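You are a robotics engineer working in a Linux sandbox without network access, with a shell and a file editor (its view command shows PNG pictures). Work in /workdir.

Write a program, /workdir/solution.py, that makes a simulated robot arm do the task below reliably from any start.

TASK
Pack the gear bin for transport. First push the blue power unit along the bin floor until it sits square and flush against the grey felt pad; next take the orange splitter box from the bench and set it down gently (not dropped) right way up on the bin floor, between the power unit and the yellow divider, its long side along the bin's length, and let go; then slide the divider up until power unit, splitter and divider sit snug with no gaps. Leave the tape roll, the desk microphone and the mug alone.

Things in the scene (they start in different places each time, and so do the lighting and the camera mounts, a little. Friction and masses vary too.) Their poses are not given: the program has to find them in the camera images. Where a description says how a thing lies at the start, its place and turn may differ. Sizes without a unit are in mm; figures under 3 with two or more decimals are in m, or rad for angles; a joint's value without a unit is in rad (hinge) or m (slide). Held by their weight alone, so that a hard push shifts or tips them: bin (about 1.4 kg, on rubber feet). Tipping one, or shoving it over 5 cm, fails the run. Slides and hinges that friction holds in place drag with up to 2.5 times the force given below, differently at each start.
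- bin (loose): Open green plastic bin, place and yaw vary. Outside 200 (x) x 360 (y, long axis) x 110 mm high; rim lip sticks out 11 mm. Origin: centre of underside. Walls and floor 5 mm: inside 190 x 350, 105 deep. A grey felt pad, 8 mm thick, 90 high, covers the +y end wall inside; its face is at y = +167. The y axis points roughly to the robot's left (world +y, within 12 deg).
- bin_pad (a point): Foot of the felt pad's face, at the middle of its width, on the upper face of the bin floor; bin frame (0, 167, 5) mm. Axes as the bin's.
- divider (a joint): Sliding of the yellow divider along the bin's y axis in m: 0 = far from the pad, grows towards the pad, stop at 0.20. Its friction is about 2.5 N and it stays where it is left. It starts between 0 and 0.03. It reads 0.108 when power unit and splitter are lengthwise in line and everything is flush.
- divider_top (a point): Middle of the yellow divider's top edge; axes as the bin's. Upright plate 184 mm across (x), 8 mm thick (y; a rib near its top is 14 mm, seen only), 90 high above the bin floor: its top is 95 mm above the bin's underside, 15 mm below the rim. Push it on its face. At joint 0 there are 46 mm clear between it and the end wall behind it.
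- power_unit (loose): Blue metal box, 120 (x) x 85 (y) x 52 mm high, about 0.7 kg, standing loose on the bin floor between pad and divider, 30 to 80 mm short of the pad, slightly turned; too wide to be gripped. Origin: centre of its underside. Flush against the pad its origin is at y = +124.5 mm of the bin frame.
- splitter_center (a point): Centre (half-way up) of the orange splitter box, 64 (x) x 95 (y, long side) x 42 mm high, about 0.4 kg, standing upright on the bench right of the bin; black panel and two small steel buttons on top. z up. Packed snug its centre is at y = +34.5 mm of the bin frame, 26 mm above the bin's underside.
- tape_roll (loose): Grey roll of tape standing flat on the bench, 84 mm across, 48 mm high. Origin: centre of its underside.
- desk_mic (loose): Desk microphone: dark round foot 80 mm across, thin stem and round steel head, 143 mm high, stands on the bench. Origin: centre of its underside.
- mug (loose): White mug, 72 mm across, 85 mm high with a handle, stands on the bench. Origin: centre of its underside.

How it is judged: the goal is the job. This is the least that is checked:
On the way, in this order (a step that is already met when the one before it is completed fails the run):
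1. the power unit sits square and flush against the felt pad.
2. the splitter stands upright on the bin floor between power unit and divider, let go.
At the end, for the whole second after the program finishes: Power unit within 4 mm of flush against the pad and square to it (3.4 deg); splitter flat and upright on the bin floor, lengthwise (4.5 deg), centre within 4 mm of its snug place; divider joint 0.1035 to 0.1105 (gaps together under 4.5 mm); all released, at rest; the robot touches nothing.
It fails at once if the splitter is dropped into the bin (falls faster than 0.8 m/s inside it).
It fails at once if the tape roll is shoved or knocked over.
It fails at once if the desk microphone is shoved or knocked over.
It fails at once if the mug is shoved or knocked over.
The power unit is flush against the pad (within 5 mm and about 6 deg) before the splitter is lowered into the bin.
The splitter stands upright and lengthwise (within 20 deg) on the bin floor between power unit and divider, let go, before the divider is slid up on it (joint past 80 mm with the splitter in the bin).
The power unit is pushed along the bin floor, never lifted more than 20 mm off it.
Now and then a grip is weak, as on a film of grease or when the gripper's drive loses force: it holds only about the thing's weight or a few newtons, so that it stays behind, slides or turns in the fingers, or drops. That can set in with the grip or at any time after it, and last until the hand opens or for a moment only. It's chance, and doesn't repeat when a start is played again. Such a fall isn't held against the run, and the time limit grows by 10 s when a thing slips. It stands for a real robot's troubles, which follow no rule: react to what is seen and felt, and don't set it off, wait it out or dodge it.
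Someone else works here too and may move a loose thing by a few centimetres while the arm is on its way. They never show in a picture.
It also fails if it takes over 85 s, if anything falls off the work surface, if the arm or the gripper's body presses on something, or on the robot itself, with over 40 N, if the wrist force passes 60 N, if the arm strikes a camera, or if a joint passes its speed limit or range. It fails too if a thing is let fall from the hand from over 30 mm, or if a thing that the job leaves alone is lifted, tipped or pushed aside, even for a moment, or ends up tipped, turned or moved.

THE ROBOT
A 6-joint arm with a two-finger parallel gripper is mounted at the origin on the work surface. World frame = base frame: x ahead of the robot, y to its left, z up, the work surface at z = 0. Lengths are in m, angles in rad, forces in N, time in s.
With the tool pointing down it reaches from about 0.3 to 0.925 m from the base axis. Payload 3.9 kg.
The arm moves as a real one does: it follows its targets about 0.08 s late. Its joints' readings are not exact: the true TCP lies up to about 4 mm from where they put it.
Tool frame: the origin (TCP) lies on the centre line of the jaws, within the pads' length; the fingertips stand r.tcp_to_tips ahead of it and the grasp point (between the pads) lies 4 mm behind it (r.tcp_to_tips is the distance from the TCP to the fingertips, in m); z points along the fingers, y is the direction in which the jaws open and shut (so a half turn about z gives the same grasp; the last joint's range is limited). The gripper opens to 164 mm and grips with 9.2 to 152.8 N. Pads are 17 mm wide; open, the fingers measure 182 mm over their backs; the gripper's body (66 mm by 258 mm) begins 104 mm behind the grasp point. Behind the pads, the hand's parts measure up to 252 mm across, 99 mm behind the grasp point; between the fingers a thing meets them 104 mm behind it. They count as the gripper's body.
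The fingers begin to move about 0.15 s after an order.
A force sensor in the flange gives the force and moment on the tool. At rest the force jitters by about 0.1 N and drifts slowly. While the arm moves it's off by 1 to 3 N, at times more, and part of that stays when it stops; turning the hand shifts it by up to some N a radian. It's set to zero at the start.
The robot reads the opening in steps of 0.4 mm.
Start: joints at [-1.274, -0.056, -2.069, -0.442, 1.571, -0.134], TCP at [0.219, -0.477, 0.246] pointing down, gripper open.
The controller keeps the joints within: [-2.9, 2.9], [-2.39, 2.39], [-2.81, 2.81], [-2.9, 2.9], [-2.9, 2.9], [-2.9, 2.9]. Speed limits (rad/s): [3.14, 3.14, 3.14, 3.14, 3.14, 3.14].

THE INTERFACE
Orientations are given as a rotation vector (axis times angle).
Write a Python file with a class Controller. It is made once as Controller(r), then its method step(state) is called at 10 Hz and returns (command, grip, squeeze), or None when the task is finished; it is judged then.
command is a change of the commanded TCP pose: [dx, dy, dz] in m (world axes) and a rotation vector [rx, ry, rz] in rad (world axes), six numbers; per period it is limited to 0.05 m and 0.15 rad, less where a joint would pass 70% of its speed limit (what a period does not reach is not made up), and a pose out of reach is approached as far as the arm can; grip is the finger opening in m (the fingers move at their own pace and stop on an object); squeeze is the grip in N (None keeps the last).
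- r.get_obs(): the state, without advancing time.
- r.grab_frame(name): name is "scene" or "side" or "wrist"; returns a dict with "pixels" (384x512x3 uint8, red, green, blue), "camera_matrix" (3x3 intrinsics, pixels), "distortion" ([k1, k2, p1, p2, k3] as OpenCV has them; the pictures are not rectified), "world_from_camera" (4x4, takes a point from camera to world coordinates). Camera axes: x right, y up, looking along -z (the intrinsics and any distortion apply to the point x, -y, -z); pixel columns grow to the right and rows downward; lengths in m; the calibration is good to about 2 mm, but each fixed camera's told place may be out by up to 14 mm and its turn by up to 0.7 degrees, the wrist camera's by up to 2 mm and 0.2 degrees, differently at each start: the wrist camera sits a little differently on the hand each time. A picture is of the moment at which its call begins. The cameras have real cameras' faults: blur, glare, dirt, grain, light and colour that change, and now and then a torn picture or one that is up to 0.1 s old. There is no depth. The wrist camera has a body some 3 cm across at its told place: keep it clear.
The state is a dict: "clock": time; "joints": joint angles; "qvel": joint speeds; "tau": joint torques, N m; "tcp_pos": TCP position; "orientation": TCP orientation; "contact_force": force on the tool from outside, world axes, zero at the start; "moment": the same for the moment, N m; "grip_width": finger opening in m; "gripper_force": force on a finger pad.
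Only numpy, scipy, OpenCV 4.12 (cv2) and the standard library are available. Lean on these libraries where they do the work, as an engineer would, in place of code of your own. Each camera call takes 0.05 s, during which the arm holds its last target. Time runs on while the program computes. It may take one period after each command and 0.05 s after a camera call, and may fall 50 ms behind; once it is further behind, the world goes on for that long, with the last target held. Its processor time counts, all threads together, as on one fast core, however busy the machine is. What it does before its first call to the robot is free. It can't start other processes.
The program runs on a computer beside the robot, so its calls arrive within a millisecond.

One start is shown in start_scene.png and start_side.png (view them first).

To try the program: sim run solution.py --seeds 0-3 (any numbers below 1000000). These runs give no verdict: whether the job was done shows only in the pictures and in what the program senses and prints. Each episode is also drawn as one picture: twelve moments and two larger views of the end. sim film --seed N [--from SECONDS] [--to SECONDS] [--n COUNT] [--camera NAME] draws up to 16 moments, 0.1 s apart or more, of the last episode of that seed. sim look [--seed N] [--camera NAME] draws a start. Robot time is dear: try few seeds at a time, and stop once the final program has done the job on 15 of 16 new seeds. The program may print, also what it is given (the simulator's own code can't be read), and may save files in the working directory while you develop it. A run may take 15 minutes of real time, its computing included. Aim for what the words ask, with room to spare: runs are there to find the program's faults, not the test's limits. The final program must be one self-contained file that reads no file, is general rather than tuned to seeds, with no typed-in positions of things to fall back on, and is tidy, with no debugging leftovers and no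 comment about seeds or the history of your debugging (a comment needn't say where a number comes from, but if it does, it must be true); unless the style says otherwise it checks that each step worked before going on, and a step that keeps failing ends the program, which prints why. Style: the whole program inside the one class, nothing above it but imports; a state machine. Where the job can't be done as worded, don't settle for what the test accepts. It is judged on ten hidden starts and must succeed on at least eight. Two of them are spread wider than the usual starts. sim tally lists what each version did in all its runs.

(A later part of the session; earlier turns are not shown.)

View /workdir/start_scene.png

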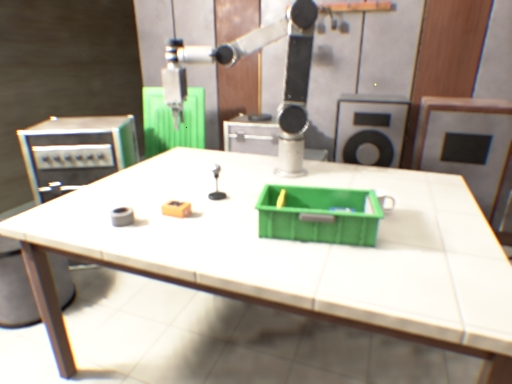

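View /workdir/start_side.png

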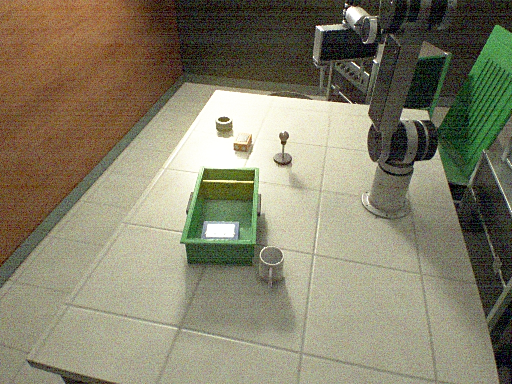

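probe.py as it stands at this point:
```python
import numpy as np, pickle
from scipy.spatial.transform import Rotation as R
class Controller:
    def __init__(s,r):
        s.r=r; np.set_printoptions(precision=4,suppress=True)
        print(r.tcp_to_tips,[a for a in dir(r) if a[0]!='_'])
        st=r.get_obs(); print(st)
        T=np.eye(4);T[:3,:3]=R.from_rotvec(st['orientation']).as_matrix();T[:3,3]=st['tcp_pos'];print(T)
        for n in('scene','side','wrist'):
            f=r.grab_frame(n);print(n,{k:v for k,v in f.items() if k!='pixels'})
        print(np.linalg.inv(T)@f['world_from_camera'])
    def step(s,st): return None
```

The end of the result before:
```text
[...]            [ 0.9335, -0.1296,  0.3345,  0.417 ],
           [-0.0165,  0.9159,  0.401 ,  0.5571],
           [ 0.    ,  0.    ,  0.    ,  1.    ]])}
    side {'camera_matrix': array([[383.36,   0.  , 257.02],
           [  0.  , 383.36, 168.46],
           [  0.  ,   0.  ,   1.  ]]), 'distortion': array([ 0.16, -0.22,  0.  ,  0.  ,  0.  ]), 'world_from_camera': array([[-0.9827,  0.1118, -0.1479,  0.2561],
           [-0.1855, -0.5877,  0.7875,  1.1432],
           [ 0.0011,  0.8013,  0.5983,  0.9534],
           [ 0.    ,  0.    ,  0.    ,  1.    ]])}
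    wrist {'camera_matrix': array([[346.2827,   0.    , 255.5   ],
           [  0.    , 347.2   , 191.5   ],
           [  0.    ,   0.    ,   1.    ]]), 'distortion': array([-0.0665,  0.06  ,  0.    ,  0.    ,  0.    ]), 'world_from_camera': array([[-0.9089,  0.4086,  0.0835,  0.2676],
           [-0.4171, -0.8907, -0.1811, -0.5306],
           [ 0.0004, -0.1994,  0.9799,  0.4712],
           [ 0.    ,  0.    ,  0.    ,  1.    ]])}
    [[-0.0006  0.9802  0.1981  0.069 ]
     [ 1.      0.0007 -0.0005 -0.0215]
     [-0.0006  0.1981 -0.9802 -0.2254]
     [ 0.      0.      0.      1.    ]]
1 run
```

```bash
cd /workdir; cat > probe.py <<'E'
import numpy as np, pickle, time
from scipy.spatial.transform import Rotation as R
class Controller:
    def __init__(s,r):
        s.r=r; s.log=[]; s.g=s.run(); st=r.get_obs(); s.p=st['tcp_pos'].copy(); s.R=R.from_rotvec(st['orientation']); s.w=.164; s.tr=[]
    def snap(s,tag,*names):
        for n in names: s.log.append((tag,n,s.r.grab_frame(n),s.r.get_obs()))
    def go(s,p,yaw,n):
        p0=s.p.copy();R0=s.R; R1=R.from_euler('z',yaw)*R.from_euler('x',np.pi); rv=(R1*R0.inv()).as_rotvec()
        for i in range(1,n+4):
            t=min(1,i/n);t=t*t*(3-2*t)
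            q=p0+t*(np.array(p)-p0);Q=R.from_rotvec(rv*t)*R0
            c=np.r_[q-s.p,(Q*s.R.inv()).as_rotvec()];s.p=q;s.R=Q
            yield c,s.w,None
    def run(s):
        s.snap('start','scene','side','wrist')
        yield from s.go([.48,-.32,.40],0,15); s.snap('right','wrist','side','scene')
        s.w=.08
        yield from s.go([.50,.08,.40],0,14); s.snap('binhi','wrist')
        yield from s.go([.50,.08,.25],0,8); s.snap('binlo','wrist','side','scene')
        pickle.dump((s.log,s.tr),open('d/p%d.pkl'%time.time_ns(),'wb'))
        print(s.r.get_obs()['tcp_pos'],s.r.get_obs()['contact_force'])
    def step(s,st):
        s.tr.append(st); return next(s.g,None)
E
sim run probe.py --seeds 1-6; ls d pics
```

```text
seed 1: ran (6.4 s)
  peaks (forces smoothed over 0.04 s; joint_speed as a share of its limit): {'wrist_N': 2.64, 'joint_speed': 0.26}
  printed:
    [0.50027523 0.07966898 0.25080755] [1.97373456 4.9493875  0.2096483 ]
seed 2: ran (6.4 s)
  peaks (forces smoothed over 0.04 s; joint_speed as a share of its limit): {'wrist_N': 2.64, 'joint_speed': 0.26}
  printed:
    [0.50027561 0.07966678 0.25080747] [ 0.51867507  1.41568185 -0.10570329]
seed 3: ran (6.4 s)
  peaks (forces smoothed over 0.04 s; joint_speed as a share of its limit): {'wrist_N': 2.64, 'joint_speed': 0.26}
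  printed:
    [0.50027544 0.07966596 0.25080848] [-1.51351579  0.21848622 -0.31013593]
seed 4: ran (6.4 s)
  peaks (forces smoothed over 0.04 s; joint_speed as a share of its limit): {'wrist_N': 2.64, 'joint_speed': 0.26}
  printed:
    [0.50028072 0.07966569 0.25081088] [ 3.53720408 -0.74876316  0.15309671]
seed 5: ran (6.4 s)
  peaks (forces smoothed over 0.04 s; joint_speed as a share of its limit): {'wrist_N': 2.64, 'joint_speed': 0.26}
  printed:
    [0.50027498 0.07966833 0.25080652] [-1.15399205 -1.86649626  0.14768106]
seed 6: ran (6.4 s)
  peaks (forces smoothed over 0.04 s; joint_speed as a share of its limit): {'wrist_N': 2.64, 'joint_speed': 0.26}
  printed:
    [0.50027764 0.07966778 0.25080813] [-4.6414988  -0.64323479 -0.01929772]
seed 1 drawn, picture: /workdir/pics/film_7_1.png
seed 2 drawn, picture: /workdir/pics/film_7_2.png
seed 3 drawn, picture: /workdir/pics/film_7_3.png
seed 4 drawn, picture: /workdir/pics/film_7_4.png
seed 5 drawn, picture: /workdir/pics/film_7_5.png
seed 6 drawn, picture: /workdir/pics/film_7_6.png
6 run
d:
p1799217684931582886.pkl
p1799217686041826582.pkl
p1799217686245505218.pkl
p1799217686277228668.pkl
p1799217693390320222.pkl
p1799217694748019614.pkl

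pics:
film_7_1.png
film_7_2.png
film_7_3.png
film_7_4.png
film_7_5.png
film_7_6.png
look_1.png
look_10.png
look_11.png
look_12.png
look_13.png
look_2.png
look_3.png
look_4.png
look_5.png
look_6.png
look_7.png
look_8.png
look_9.png
```

```bash
cd /workdir; cat > mont.py <<'E'
import pickle,glob,cv2,numpy as np
rows=[]
for f in sorted(glob.glob('d/p*.pkl')):
    log,tr=pickle.load(open(f,'rb'))
    rows.append(np.hstack([x[2]['pixels'][:250,:,::-1] for x in log if x[1]=='wrist']))
cv2.imwrite('m.png',np.vstack(rows))
log,tr=pickle.load(open(sorted(glob.glob('d/p*.pkl'))[0],'rb'))
a=[x[2]['pixels'][:,:,::-1] for x in log if x[0]=='binlo' and x[1]!='wrist']
cv2.imwrite('m2.png',cv2.resize(np.hstack([i[:280,130:400] for i in a]),None,fx=3.5,fy=3.5,interpolation=cv2.INTER_CUBIC))
E
python3 mont.py
```

View /workdir/m.png

View /workdir/m2.png

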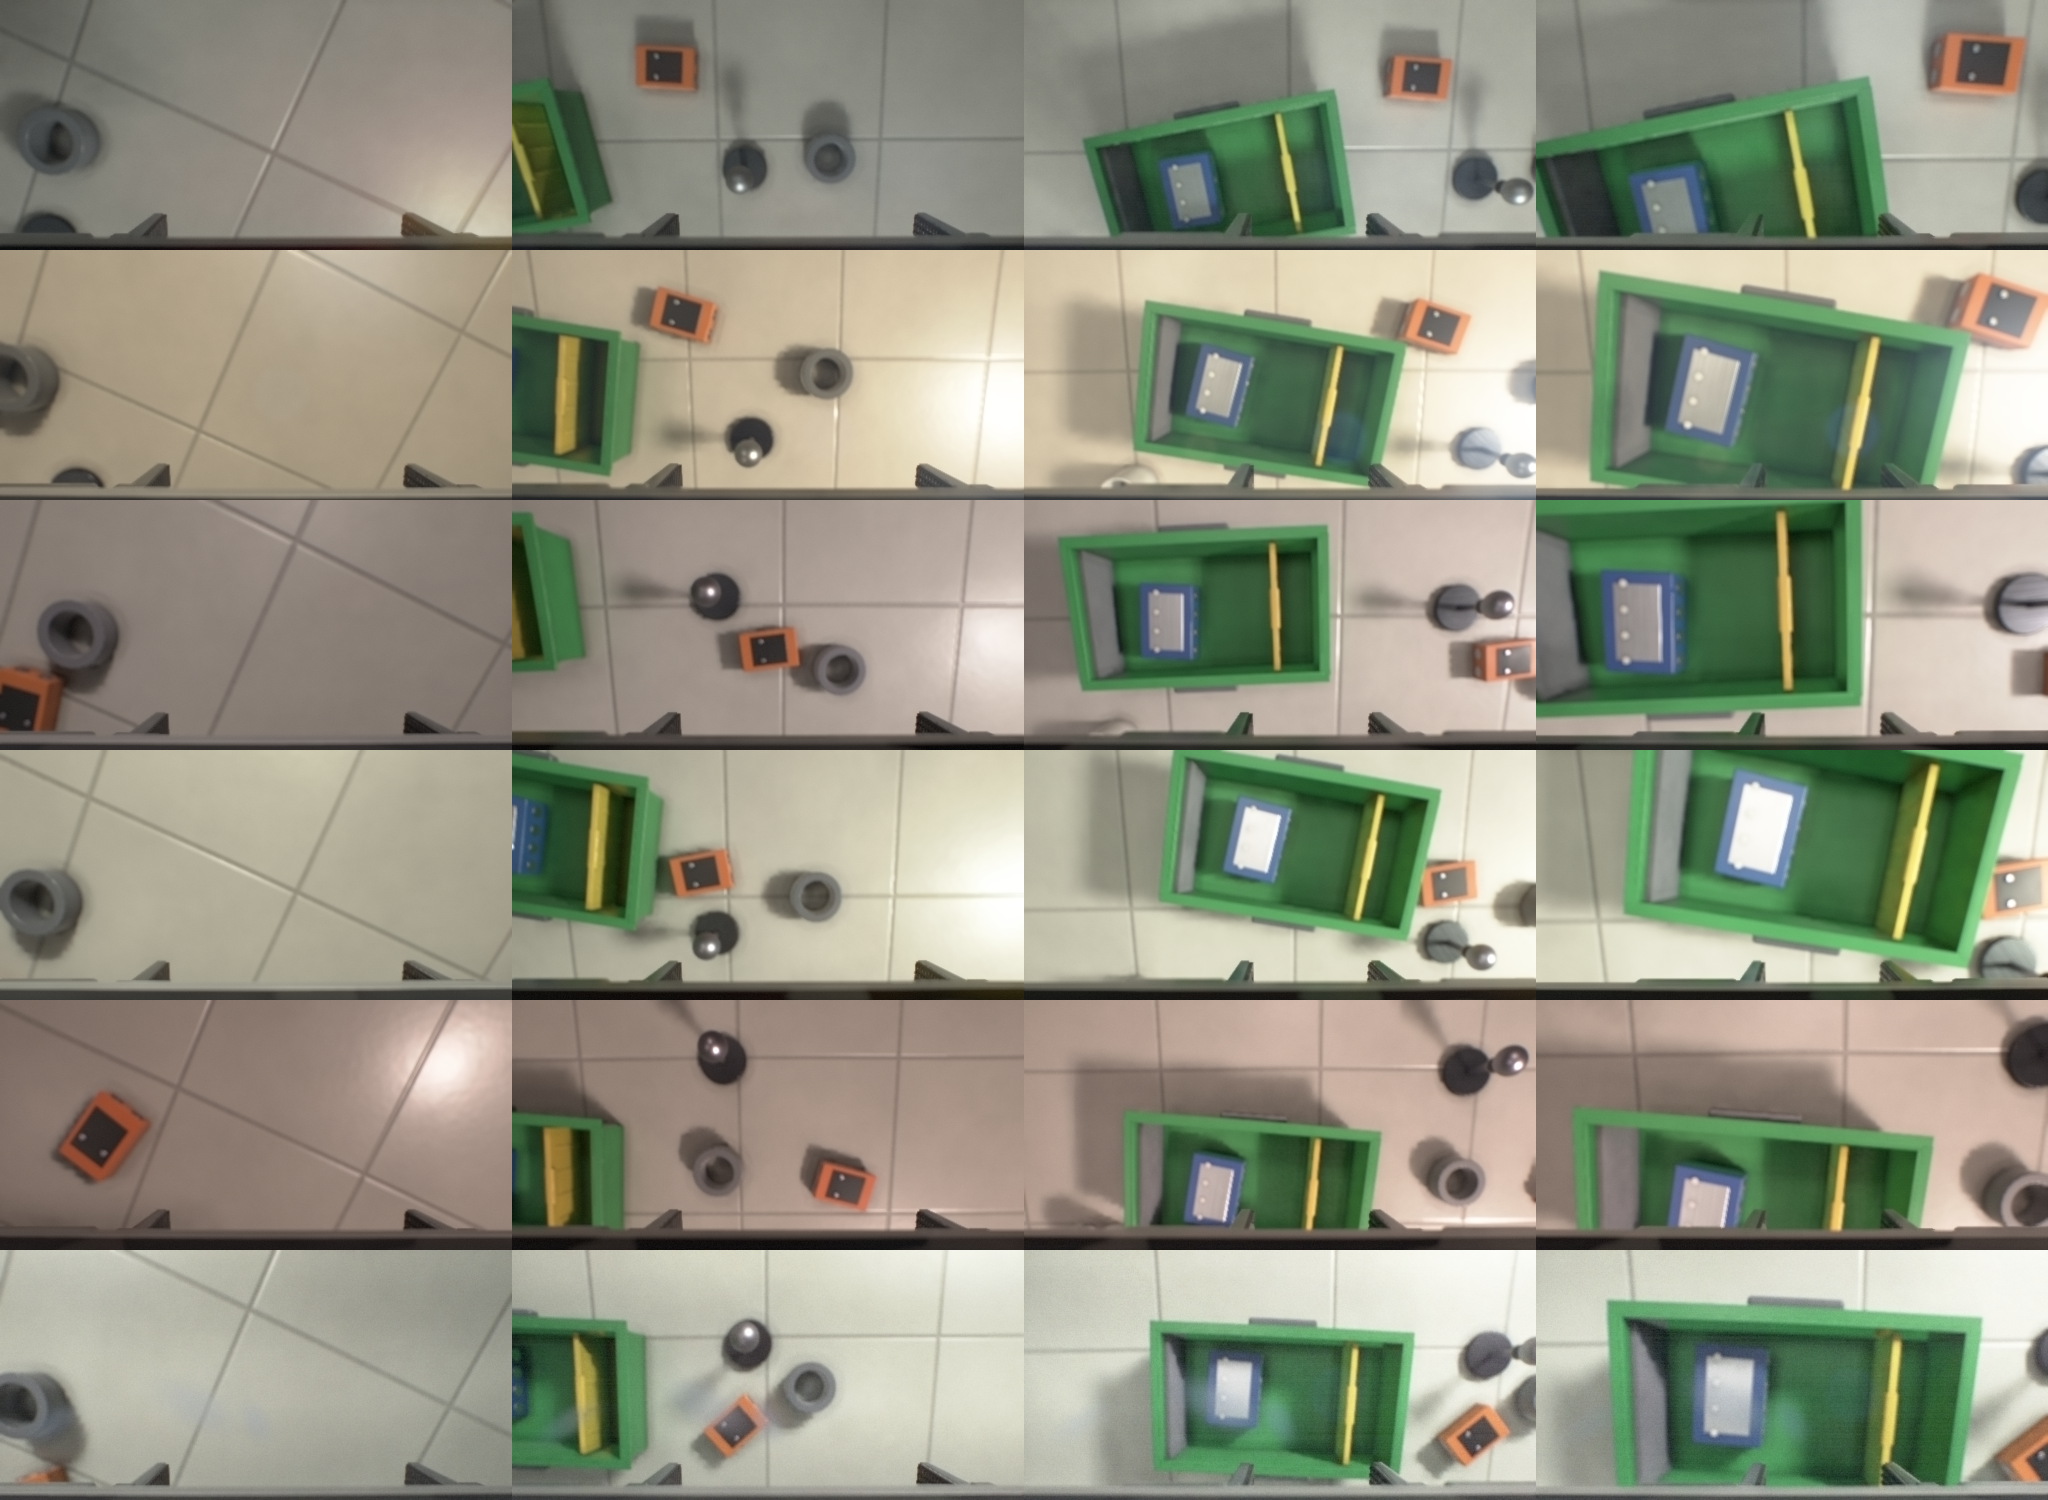

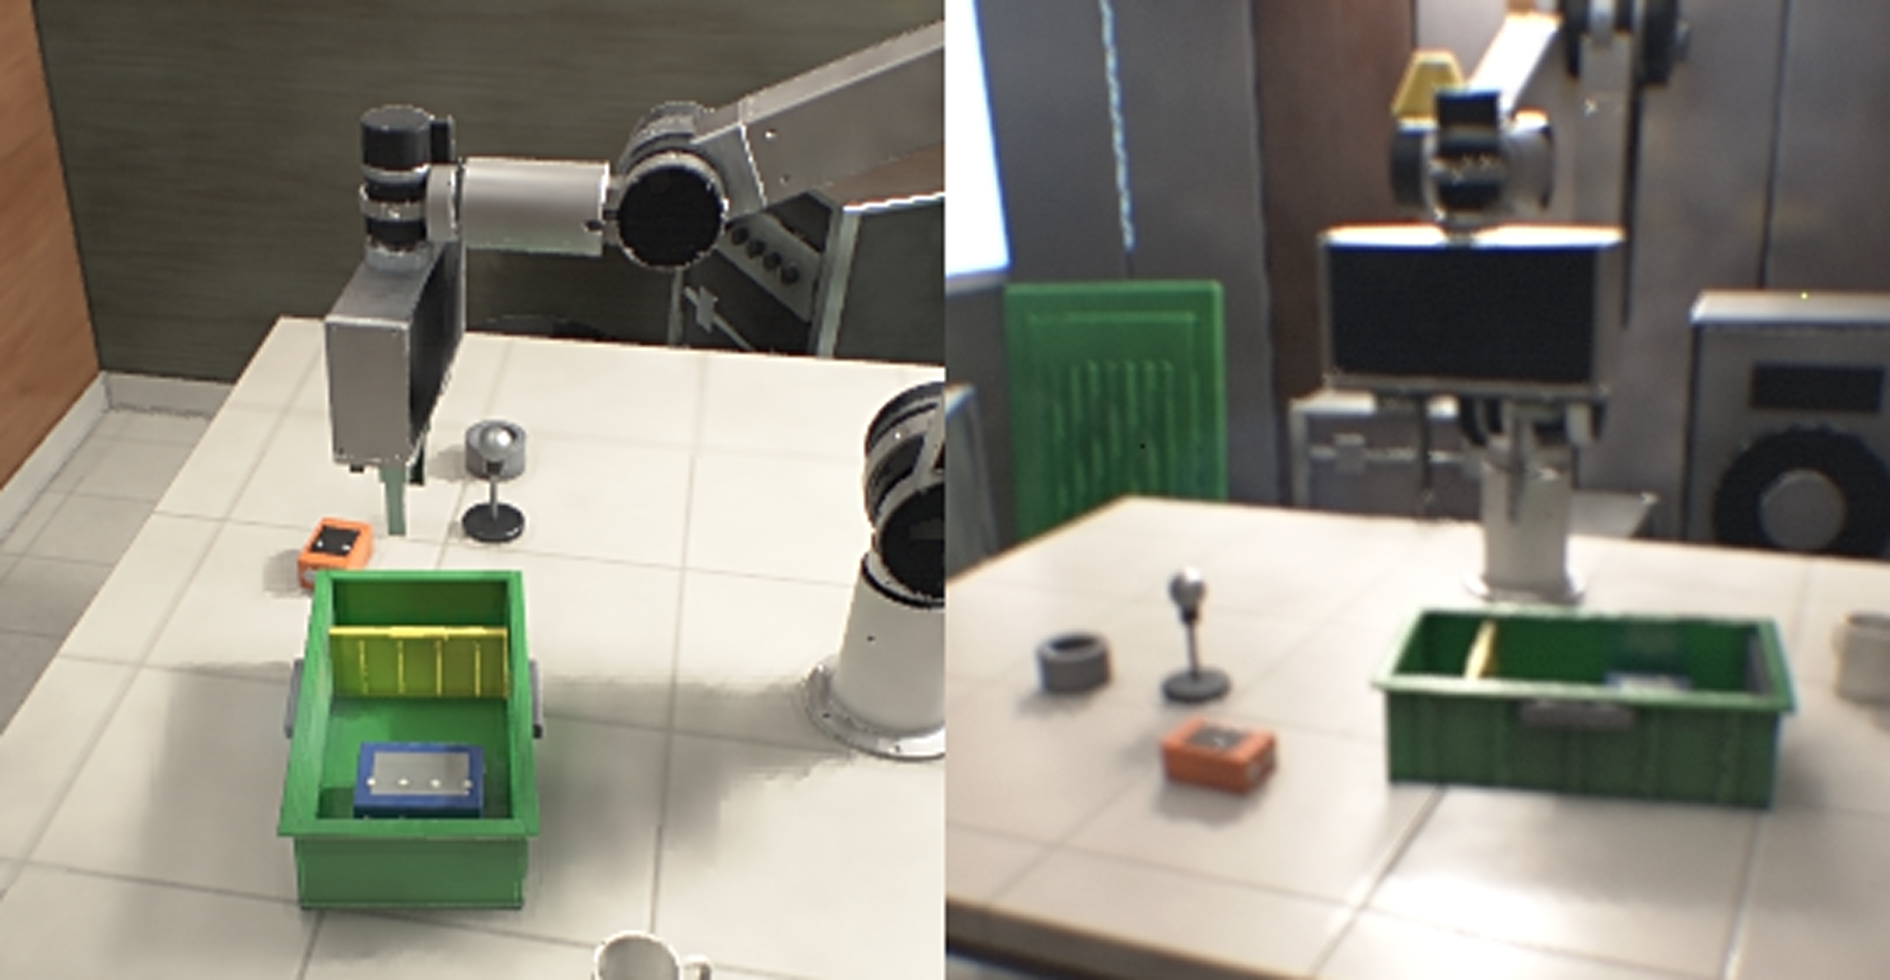

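```bash
cd /workdir; cat > vis.py <<'E'
import itertools
import cv2
import numpy as np
from scipy.optimize import least_squares
from scipy.spatial.transform import Rotation


class Controller:
    RIM = np.array([0.222, 0.382, 0.0])
    RIM_Z = 0.110
    FLOOR_Z = 0.005
    UNIT = np.array([0.120, 0.085, 0.052])
    SPLITTER = np.array([0.064, 0.095, 0.042])
    CORNERS = np.array(list(itertools.product((-0.5, 0.5), repeat=3)))

    @staticmethod
    def pose(xyz, yaw=0.0):
        c, s = np.cos(yaw), np.sin(yaw)
        return np.array([[c, -s, 0, xyz[0]], [s, c, 0, xyz[1]], [0, 0, 1, xyz[2]], [0, 0, 0, 1.0]])

    @staticmethod
    def apply(T, points):
        return np.asarray(points) @ T[:3, :3].T + T[:3, 3]

    @staticmethod
    def yaw_of(T):
        return np.arctan2(T[1, 0], T[0, 0])

    @staticmethod
    def fold(angle):
        return (angle + np.pi / 2) % np.pi - np.pi / 2

    def tool_pose(self, obs):
        T = self.pose(obs["tcp_pos"])
        T[:3, :3] = Rotation.from_rotvec(obs["orientation"]).as_matrix()
        return T

    def make_view(self, frame, pixels, obs=None):
        view = {"K": frame["camera_matrix"], "dist": frame["distortion"],
                "T": frame["world_from_camera"] @ np.diag([1.0, -1, -1, 1])}
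        view["inv"] = np.linalg.inv(view["T"])
        clear = np.zeros(pixels.shape[:2], np.uint8)
        clear[3:-3, 3:-3] = 1
        if obs is not None:
            tool = view["tool"] = self.tool_pose(obs)
            edge = self.project(view, self.apply(tool, [[0.033, -0.02, -0.108]]))[0, 1]
            clear[int(edge) - 2:] = 0
            for side in (-1, 1):
                y = side * (obs["grip_width"] / 2 + 0.005)
                finger = self.CORNERS * [0.028, 0.018, 0.115] + [0, y, -0.046]
                cv2.fillConvexPoly(clear, self.outline(view, self.apply(tool, finger)), 0)
        view["clear"] = clear
        rgb = cv2.GaussianBlur(pixels.astype(np.float32), (0, 0), 0.8)
        sample = rgb[::6, ::6][clear[::6, ::6] > 0]
        pale = sample[sample.min(1) >= np.percentile(sample.min(1), 75)]
        white = np.median(pale, axis=0)
        view["rgb"] = rgb * (white.mean() / white).astype(np.float32)
        return view

    def project(self, view, points):
        p = self.apply(view["inv"], points)
        xy = p[..., :2] / np.maximum(p[..., 2:], 1e-3)
        x, y = xy[..., 0], xy[..., 1]
        k1, k2, p1, p2, k3 = view["dist"]
        r2 = np.minimum(x * x + y * y, 1.0)
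        radial = 1 + r2 * (k1 + r2 * (k2 + r2 * k3))
        u = x * radial + 2 * p1 * x * y + p2 * (r2 + 2 * x * x)
        v = y * radial + 2 * p2 * x * y + p1 * (r2 + 2 * y * y)
        K = view["K"]
        return np.stack([K[0, 0] * u + K[0, 2], K[1, 1] * v + K[1, 2]], -1)

    def on_plane(self, view, pixels, z):
        xy = cv2.undistortPoints(np.float64(pixels).reshape(-1, 1, 2), view["K"], view["dist"])[:, 0]
        rays = np.c_[xy, np.ones(len(xy))] @ view["T"][:3, :3].T
        eye = view["T"][:3, 3]
        return eye + rays * ((z - eye[2]) / rays[:, 2:])

    def outline(self, view, points):
        return cv2.convexHull(np.int32(np.round(np.clip(self.project(view, points), -5000, 5000))))

    @staticmethod
    def sample(image, uv):
        uv = np.float32(uv)
        return cv2.remap(image, uv[..., 0], uv[..., 1], cv2.INTER_LINEAR)

    @staticmethod
    def colour(view, name):
        """How much each pixel has the named colour: 0 = not at all, 1 = fully."""
        if name not in view:
            r, g, b = cv2.split(view["rgb"])
            excess, full = {
                "green": lambda: (g - np.maximum(r, b), 0.30),
                "blue": lambda: (b - np.maximum(r, g) + 0.10 * g, 0.30),
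                "orange": lambda: (np.minimum(r - g, 1.5 * (r - b) - 0.2 * r), 0.36),
                "yellow": lambda: (np.minimum(np.minimum(r, g) - b, 1.2 * r - 0.7 * g), 0.36),
            }[name]()
            view[name] = np.clip(excess / (np.maximum(np.maximum(r, g), b) + 12) / full, 0, 1)
        return view[name]

    def blob(self, view, name, within=None):
        mask = np.uint8(self.colour(view, name) > 0.55) & view["clear"]
        if within is not None:
            mask &= cv2.fillConvexPoly(np.zeros_like(mask), self.outline(view, within), 1)
        mask = cv2.morphologyEx(mask, cv2.MORPH_OPEN, np.ones((2, 2), np.uint8))
        joined = cv2.morphologyEx(mask, cv2.MORPH_CLOSE, np.ones((9, 9), np.uint8))
        contours = cv2.findContours(joined, cv2.RETR_EXTERNAL, cv2.CHAIN_APPROX_NONE)[0]
        hulls = [cv2.convexHull(c) for c in contours]
        hull = max(hulls, key=cv2.contourArea, default=None)
        return hull if hull is not None and cv2.contourArea(hull) > 150 else None

    def rectangle(self, view, hull, z):
        points = self.on_plane(view, hull, z)[:, :2]
        (x, y), (a, b), angle = cv2.minAreaRect(np.float32(points))
        yaw = np.radians(angle) + (np.pi / 2 if a > b else 0)
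        return self.pose([x, y, z], self.fold(yaw)), np.array(sorted((a, b)))

    def fit_box(self, view, name, T, size, free, reach=12):
        """Moves a box, along the axes in `free` (x y z, turns about x y z), until its outline lies on the colour's edge."""
        image, corners, free = self.colour(view, name), np.unique(self.CORNERS * size, axis=0), list(free)

        def moved(T, values):
            twist = np.zeros(6)
            twist[free] = values
            step = self.pose(twist[:3])
            step[:3, :3] = cv2.Rodrigues(twist[3:])[0]
            return T @ step

        for span in (reach, 6, 4):
            order = cv2.convexHull(np.float32(self.project(view, self.apply(T, corners))), returnPoints=False)[:, 0]
            a, b = corners[order], corners[np.roll(order, -1)]
            points, ahead = [], []
            for p, q in zip(a, b):
                length = np.linalg.norm(np.diff(self.project(view, self.apply(T, [p, q])), axis=0))
                t = np.linspace(0.08, 0.92, int(np.clip(length / 3, 1, 40)))[:, None]
                points.append(p + t * (q - p))
                ahead.append(p + (t + 0.01) * (q - p))
            points = np.vstack(points)
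            uv = self.project(view, self.apply(T, points))
            along = self.project(view, self.apply(T, np.vstack(ahead))) - uv
            normal = along[:, ::-1] * [1, -1] / (np.linalg.norm(along, axis=1, keepdims=True) + 1e-12)
            offsets = np.arange(-span - 1.5, span + 2, 0.5)
            lines = uv[:, None] + offsets[:, None] * normal[:, None]
            profile = self.sample(image, lines)
            seen = self.sample(view["clear"], lines)
            drop = (profile[:, :-6] - profile[:, 6:]) * seen[:, :-6] * seen[:, 6:]
            offsets = offsets[3:-3]
            peak = offsets[drop.argmax(1)]
            weight = np.maximum(drop - 0.5 * drop.max(1, keepdims=True), 0) * (abs(offsets - peak[:, None]) <= 3)
            shift = (weight * offsets).sum(1) / (weight.sum(1) + 1e-9)
            visible = seen[:, len(offsets) // 2 - 3:len(offsets) // 2 + 10].all(1)
            good = visible & (drop.max(1) > 0.25)
            if good.sum() < 12:
                return T, 0.0
            edge = uv + shift[:, None] * normal

            def misfit(x):
                at = self.project(view, self.apply(moved(T, x[:-1]), points[good]))
                return np.r_[((edge[good] - at) * normal[good]).sum(1) - x[-1], 20 * x[:-1], 0.7 * x[-1]]

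            fit = least_squares(misfit, np.zeros(len(free) + 1), loss="soft_l1", f_scale=0.5,
                                x_scale="jac", max_nfev=8, ftol=1e-3)
            T = moved(T, fit.x[:-1])
        self.dbg = (edge[good], fit.x[-1])
        return T, (abs(fit.fun[:good.sum()]) < 1.5).sum() / visible.sum()

    def top_view(self, view, image, xs, ys, z):
        grid = np.stack([*np.meshgrid(xs, ys, indexing="ij"), np.full((len(xs), len(ys)), z)], -1)
        uv = self.project(view, grid)
        return self.sample(image, uv), self.sample(view["clear"], uv)

    def ring_score(self, view, xs, ys, z, radius, signed=True):
        """Share of a level circle round each grid point that shows as an edge, dark inside, and share in sight."""
        grey = np.log(view["rgb"].mean(2) + 15)
        flat, clear = self.top_view(view, grey, xs, ys, z)
        clear = cv2.erode(clear, np.ones((3, 3), np.uint8)).astype(np.float32)
        gx, gy = (cv2.Sobel(flat, cv2.CV_32F, *d, scale=1 / 8) for d in ((0, 1), (1, 0)))
        norm = clear / (np.hypot(gx, gy) + 0.03)
        gx, gy = gx * norm, gy * norm
        n = int(radius / (xs[1] - xs[0])) + 3
        i, j = np.mgrid[-n:n + 1, -n:n + 1]
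        ring = np.exp(-0.5 * (np.hypot(i, j) - radius / (xs[1] - xs[0])) ** 2 / 0.7)
        ring /= ring.sum()
        angle = np.arctan2(j, i)
        if not signed:
            gx, gy, angle = gx * gx - gy * gy, 2 * gx * gy, 2 * angle
        conv = lambda image, kernel: cv2.filter2D(image, -1, kernel, borderType=cv2.BORDER_CONSTANT)
        return conv(gx, ring * np.cos(angle)) + conv(gy, ring * np.sin(angle))
E
cat > t1.py <<'E'
import pickle,glob,cv2,numpy as np,time
from vis import Controller
np.set_printoptions(precision=1,suppress=True)
c=Controller();rows=[]
for f in sorted(glob.glob('d/p*.pkl')):
    log,tr=pickle.load(open(f,'rb'));row=[];print()
    for tag,n,fr,ob in log:
        if n!='wrist' or tag=='start':continue
        t=time.process_time()
        v=c.make_view(fr,fr['pixels'],ob);im=fr['pixels'][:250,:,::-1].copy();im[v['clear'][:250]==0]//=3
        out=tag
        for name,size,z,free in(('green',c.RIM,.11,(0,1,5)),('blue',c.UNIT[[1,0,2]],.031,(0,1,5)),('orange',c.SPLITTER,.021,(0,1,5))):
            if tag=='right' and name!='orange':continue
            h=c.blob(v,name)
            if h is None: continue
            T,sz=c.rectangle(v,h,z if name=='green' else z+.015);T[2,3]=z
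            T,q=c.fit_box(v,name,T,size,free)
            out+=f' | {name} {T[:2,3]*1e3} {np.degrees(c.yaw_of(T)):.1f} q{q:.2f} b{c.dbg[1]:.1f}'
            for p in c.dbg[0]: im[min(249,int(round(p[1]))),int(round(p[0]))]=(255,0,255)
        print(out,round(time.process_time()-t,3));row.append(im)
    row.append(np.uint8(255*np.dstack([c.colour(v,k)[:250] for k in('blue','yellow','orange')])))
    rows.append(np.hstack(row))
cv2.imwrite('m.png',np.vstack(rows))
print(np.array([np.r_[s['clock']*10,s['tcp_pos']*1e3,s['contact_force']] for s in tr[-16:]]))
E
OMP_NUM_THREADS=1 python3 t1.py
```

View /workdir/m.png

```text

right | orange [ 638.6 -130.5] -3.6 q0.86 b0.8 0.049
binhi | green [473.4 189. ] 10.8 q1.00 b-0.4 | blue [455.7 256.8] -81.4 q0.98 b-2.2 | orange [ 641.9 -132.2] -4.7 q0.85 b-0.3 0.105
binlo | green [538.5 201.8] 10.6 q0.36 b0.0 | blue [471.3 239. ] 8.3 q0.60 b-0.6 | orange [ 640.8 -131.4] -4.2 q0.82 b0.1 0.087

right | orange [ 641.  -158.1] -16.1 q0.97 b1.2 0.028
binhi | green [531.  122.7] -9.1 q1.00 b0.4 | blue [ 475.2 -269.6] -81.6 q0.00 b0.4 | orange [ 644.3 -159.9] -17.5 q0.87 b-1.1 0.049
binlo | green [530.5 122.8] -8.9 q0.85 b-0.2 | blue [ 538.4 -165.8] -98.2 q0.28 b-0.3 | orange [ 654.9 -124.7] 67.1 q0.00 b-0.3 0.049

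right | orange [ 503.4 -299.8] 6.6 q0.89 b1.6 0.026
binhi | green [584.7 220.8] 2.2 q1.00 b0.4 | blue [569.5 287. ] 86.8 q1.00 b-0.5 | orange [ 504.7 -300.3] 4.4 q0.84 b-0.1 0.06
binlo | green [583.8 219.9] 2.2 q1.00 b0.0 | blue [569.1 286.5] 86.8 q1.00 b-0.2 0.046

right | orange [ 547.6 -186.1] 9.8 q0.98 b1.2 0.026
binhi | green [604.6  77.5] -9.1 q0.90 b0.2 | blue [618.  138.5] 75.9 q0.99 b0.2 | orange [ 550.2 -182. ] 11.3 q0.68 b0.5 0.059
binlo | green [604.4  77.6] -9.2 q0.95 b-0.0 | blue [617.7 138.6] 76.0 q0.99 b0.3 | orange [ 531.9 -160.4] -83.7 q0.00 b0.3 0.041

right | orange [ 440.4 -432.6] -15.0 q0.95 b0.5 0.024
binhi | green [491.6 147.5] -4.5 q0.55 b0.2 | blue [449.  215.8] 78.7 q1.00 b-0.2 0.04
binlo | green [509.6 146.1] -4.7 q0.45 b0.1 | blue [462.8 197.6] -11.6 q0.73 b-2.3 0.049

right | orange [ 455.4 -241.9] 42.0 q0.75 b-0.0 0.022
binhi | green [522.2 102. ] -2.6 q1.00 b0.4 | blue [541.1 178.4] 84.2 q0.87 b0.3 | orange [ 462.3 -246.5] 40.4 q0.84 b-0.4 0.06
binlo | green [545.6 100.9] -2.7 q0.62 b0.9 | blue [541.2 178.5] 85.1 q0.97 b0.1 | orange [ 458.9 -244.3] 41.2 q0.90 b-0.0 0.064
[[ 34.  498.1  62.4 400.1  -4.7   0.8   0.4]
 [ 35.  498.7  75.5 400.1  -3.8   0.6   0. ]
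 [ 36.  499.4  79.8 400.3  -4.1  -0.2   0.1]
 [ 37.  499.7  79.7 400.5  -4.4  -1.   -0.3]
 [ 38.  499.8  79.7 400.5  -4.6  -1.   -0.2]
 [ 39.5 500.8  79.7 399.6  -3.6  -0.4   1.1]
 [ 40.5 501.1  79.7 390.   -4.1  -0.7   2.4]
 [ 41.5 501.1  79.7 371.   -3.4  -0.9   0.8]
 [ 42.5 501.1  79.7 345.9  -3.5  -0.2   0.7]
 [ 43.5 501.   79.7 318.2  -3.6   0.5   0.4]
 [ 44.5 500.8  79.7 291.6  -3.8   0.5  -1. ]
 [ 45.5 500.4  79.7 269.5  -5.1  -0.4  -1. ]
 [ 46.5 500.   79.7 255.6  -4.7  -0.8  -1.5]
 [ 47.5 500.1  79.7 251.   -4.7  -1.   -0.9]
 [ 48.5 500.5  79.7 251.1  -4.5  -0.6   0.2]
 [ 49.5 500.5  79.7 251.   -4.6  -0.6  -0.1]]
```

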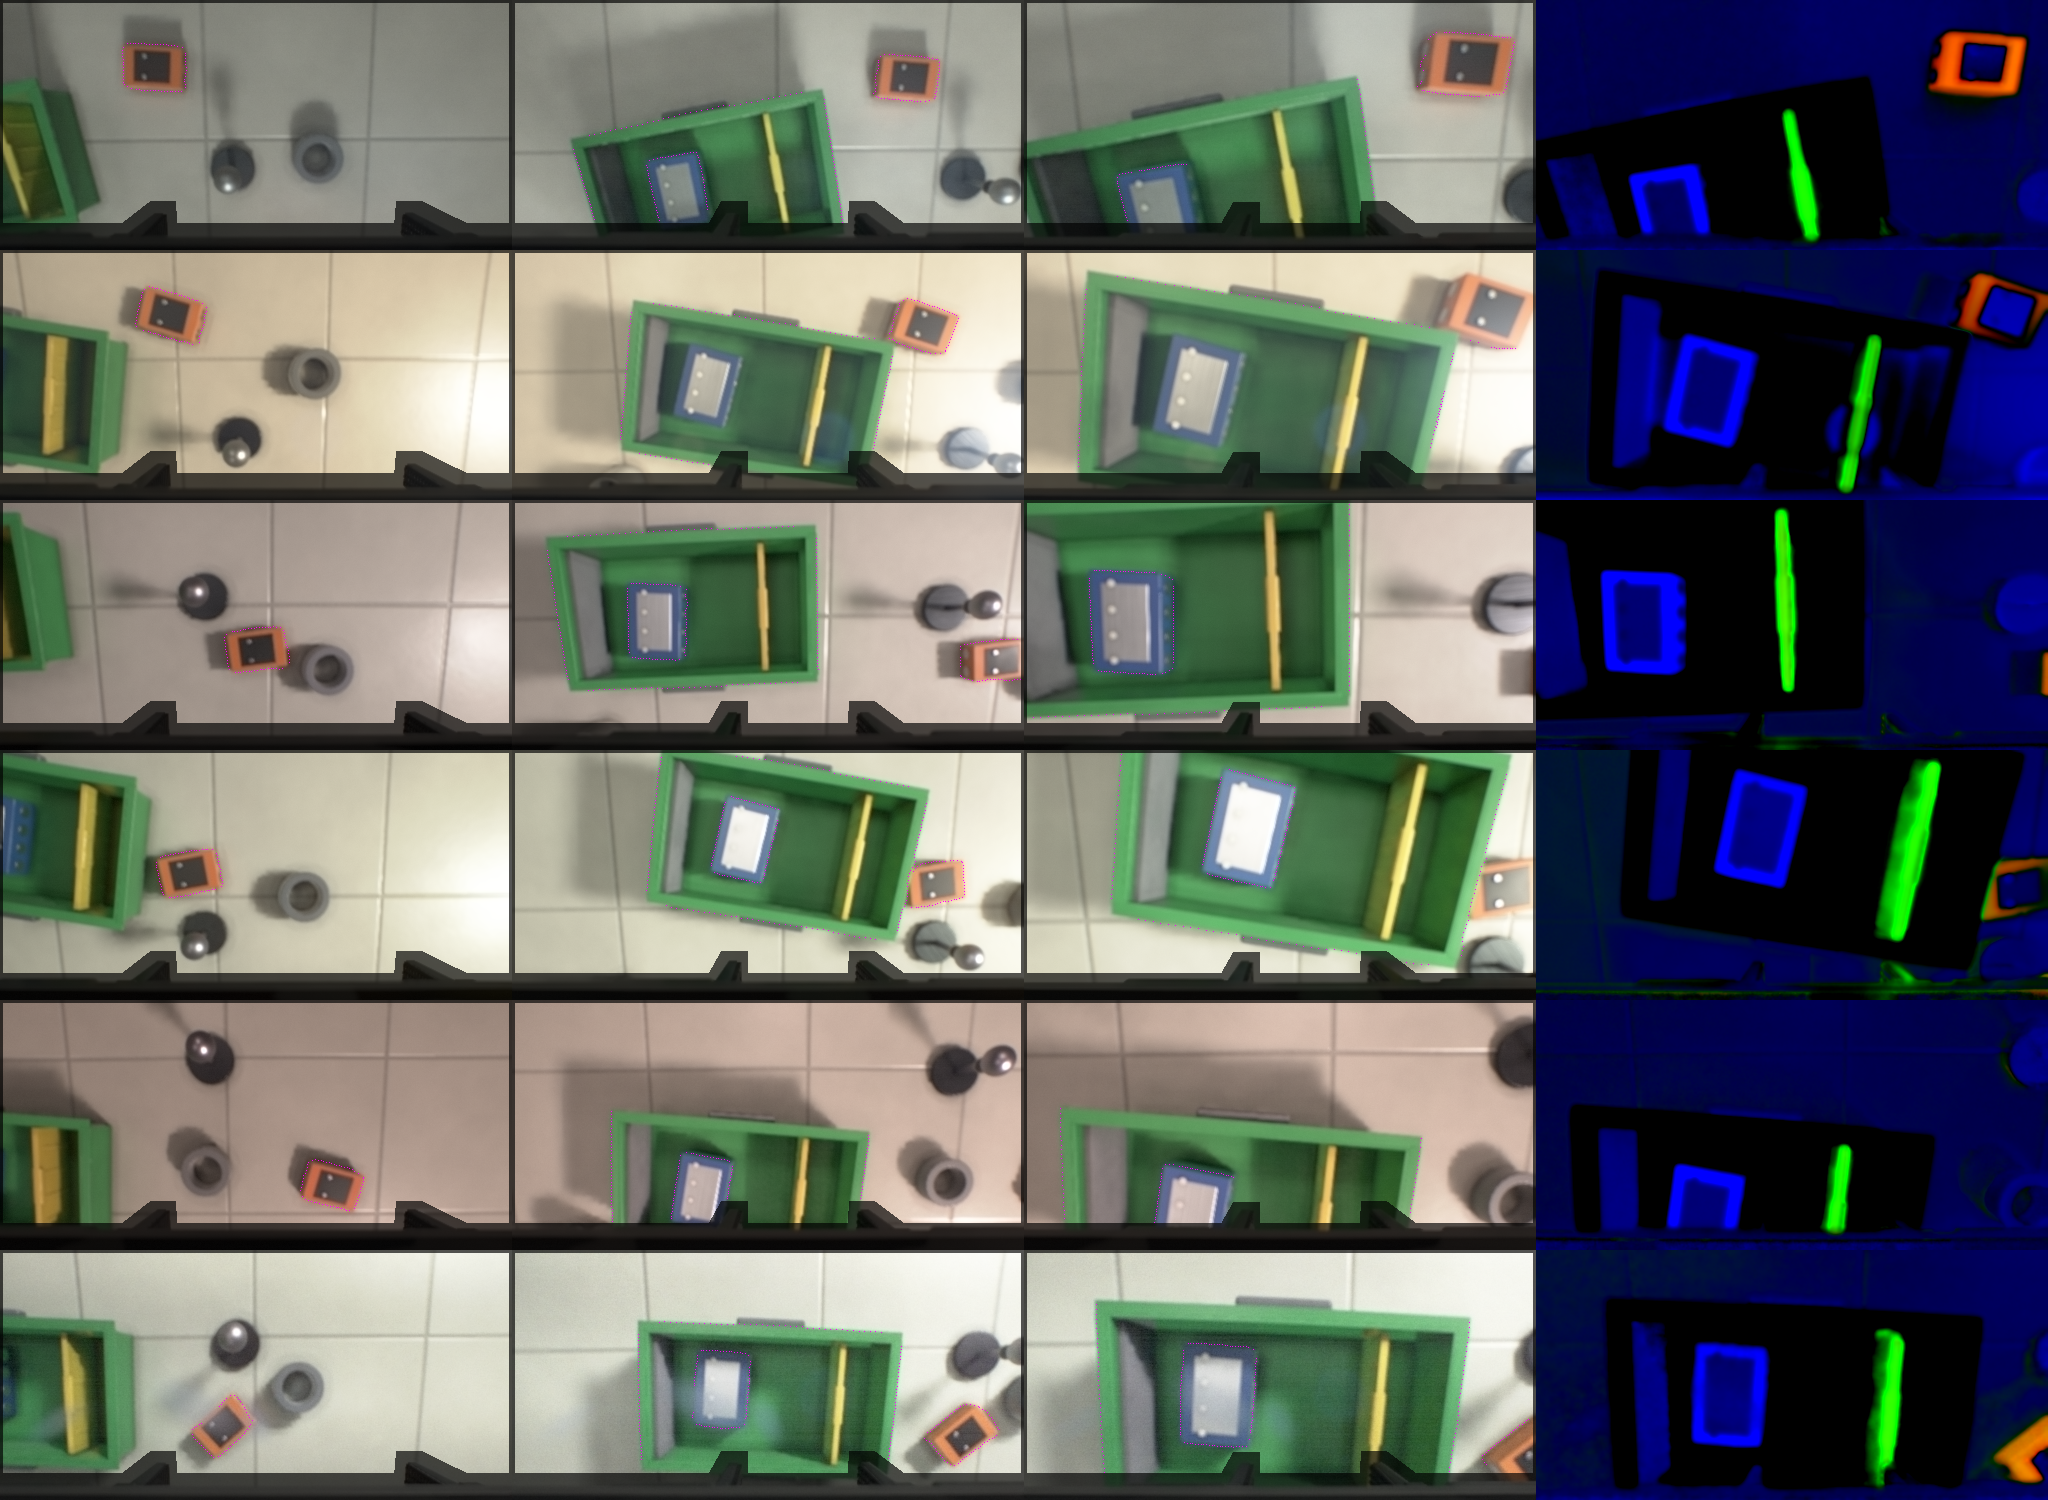

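```bash
cd /workdir; cat > t2.py <<'E'
import pickle,glob,cv2,numpy as np,time
from vis import Controller
np.set_printoptions(precision=2,suppress=True)
c=Controller();rows=[]
xs=np.arange(.33,.8,.0025);ys=np.arange(-.58,-.05,.0025)
for f in sorted(glob.glob('d/p*.pkl')):
    log,tr=pickle.load(open(f,'rb'));row=[];print()
    for tag,n,fr,ob in log:
        if n!='wrist' or tag!='right':continue
        t=time.process_time()
        v=c.make_view(fr,fr['pixels'],ob)
        row.append(np.uint8(np.clip(c.top_view(v,v['rgb'],xs,ys,.008)[0][:,:,::-1],0,255)))
        for z,r,sg in((.005,.040,1),(.121,.022,0),(.124,.019,0),(.048,.042,1),(.0,.042,1),(.048,.025,1),(.048,.025,0)):
            s=c.ring_score(v,xs,ys,z,r,sg);i,j=np.unravel_index(s.argmax(),s.shape);print(z,r,np.array([xs[i]*1e3,ys[j]*1e3,s.max()]))
            row.append(cv2.applyColorMap(np.uint8(np.clip(s*300,0,255)),cv2.COLORMAP_JET))
        print(time.process_time()-t)
    rows.append(np.hstack(row))
cv2.imwrite('m.png',np.vstack(rows))
log,tr=pickle.load(open(sorted(glob.glob('d/p*.pkl'))[2],'rb'))
v=c.make_view(log[3][2],log[3][2]['pixels'],log[3][3]);v2=c.make_view(log[6][2],log[6][2]['pixels'],log[6][3])
xs=np.arange(.4,.65,.0005);ys=np.arange(-.48,-.13,.0005)
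cv2.imwrite('m2.png',np.hstack([np.uint8(np.clip(c.top_view(a,a['rgb'],xs,ys,z)[0][:,:,::-1],0,255)) for a,z in((v,.048),(v,.122),(v2,.122))]))
E
OMP_NUM_THREADS=1 python3 t2.py
```

View /workdir/m.png

View /workdir/m2.png

```text

0.005 0.04 [ 470.   -257.5     0.62]
0.121 0.022 [ 495.   -390.      0.51]
0.124 0.019 [ 500.   -387.5     0.37]
0.048 0.042 [ 470.   -260.      0.64]
0.0 0.042 [ 465.   -257.5     0.63]
0.048 0.025 [ 487.5  -402.5     0.69]
0.048 0.025 [ 487.5  -402.5     0.49]
0.15749598199999998

0.005 0.04 [ 422.5  -267.5     0.63]
0.121 0.022 [ 430.   -270.      0.49]
0.124 0.019 [ 430.   -270.      0.47]
0.048 0.042 [ 432.5  -267.5     0.77]
0.0 0.042 [ 422.5 -265.     0.7]
0.048 0.025 [ 545.   -397.5     0.69]
0.048 0.025 [ 412.5 -265.     0.5]
0.12046526800000001

0.005 0.04 [ 592.5  -207.5     0.78]
0.121 0.022 [ 480.   -407.5     0.58]
0.124 0.019 [ 480.   -405.      0.46]
0.048 0.042 [ 590.   -212.5     0.77]
0.0 0.042 [ 592.5  -205.      0.82]
0.048 0.025 [ 470.   -422.5     0.76]
0.048 0.025 [ 470.   -422.5     0.56]
0.101876823

0.005 0.04 [ 440.   -205.      0.59]
0.121 0.022 [ 515.   -370.      0.56]
0.124 0.019 [ 440.   -207.5     0.48]
0.048 0.042 [ 442.5  -205.      0.74]
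0.0 0.042 [ 435.   -200.      0.64]
0.048 0.025 [ 510.   -380.      0.74]
0.048 0.025 [ 510.   -380.      0.55]
0.10629621499999997

0.005 0.04 [ 655.   -220.      0.64]
0.121 0.022 [ 650.   -222.5     0.53]
0.124 0.019 [ 650.   -225.      0.47]
0.048 0.042 [ 650.   -225.      0.73]
0.0 0.042 [ 660.   -217.5     0.72]
0.048 0.025 [ 465.   -217.5     0.73]
0.048 0.025 [ 665.   -212.5     0.53]
0.12100300400000008

0.005 0.04 [ 597.5  -265.      0.81]
0.121 0.022 [ 530.   -360.      0.55]
0.124 0.019 [ 530.   -360.      0.44]
0.048 0.042 [ 592.5  -265.      0.77]
0.0 0.042 [ 597.5  -265.      0.82]
0.048 0.025 [ 527.5  -367.5     0.73]
0.048 0.025 [ 527.5  -367.5     0.53]
0.12848023099999994
```

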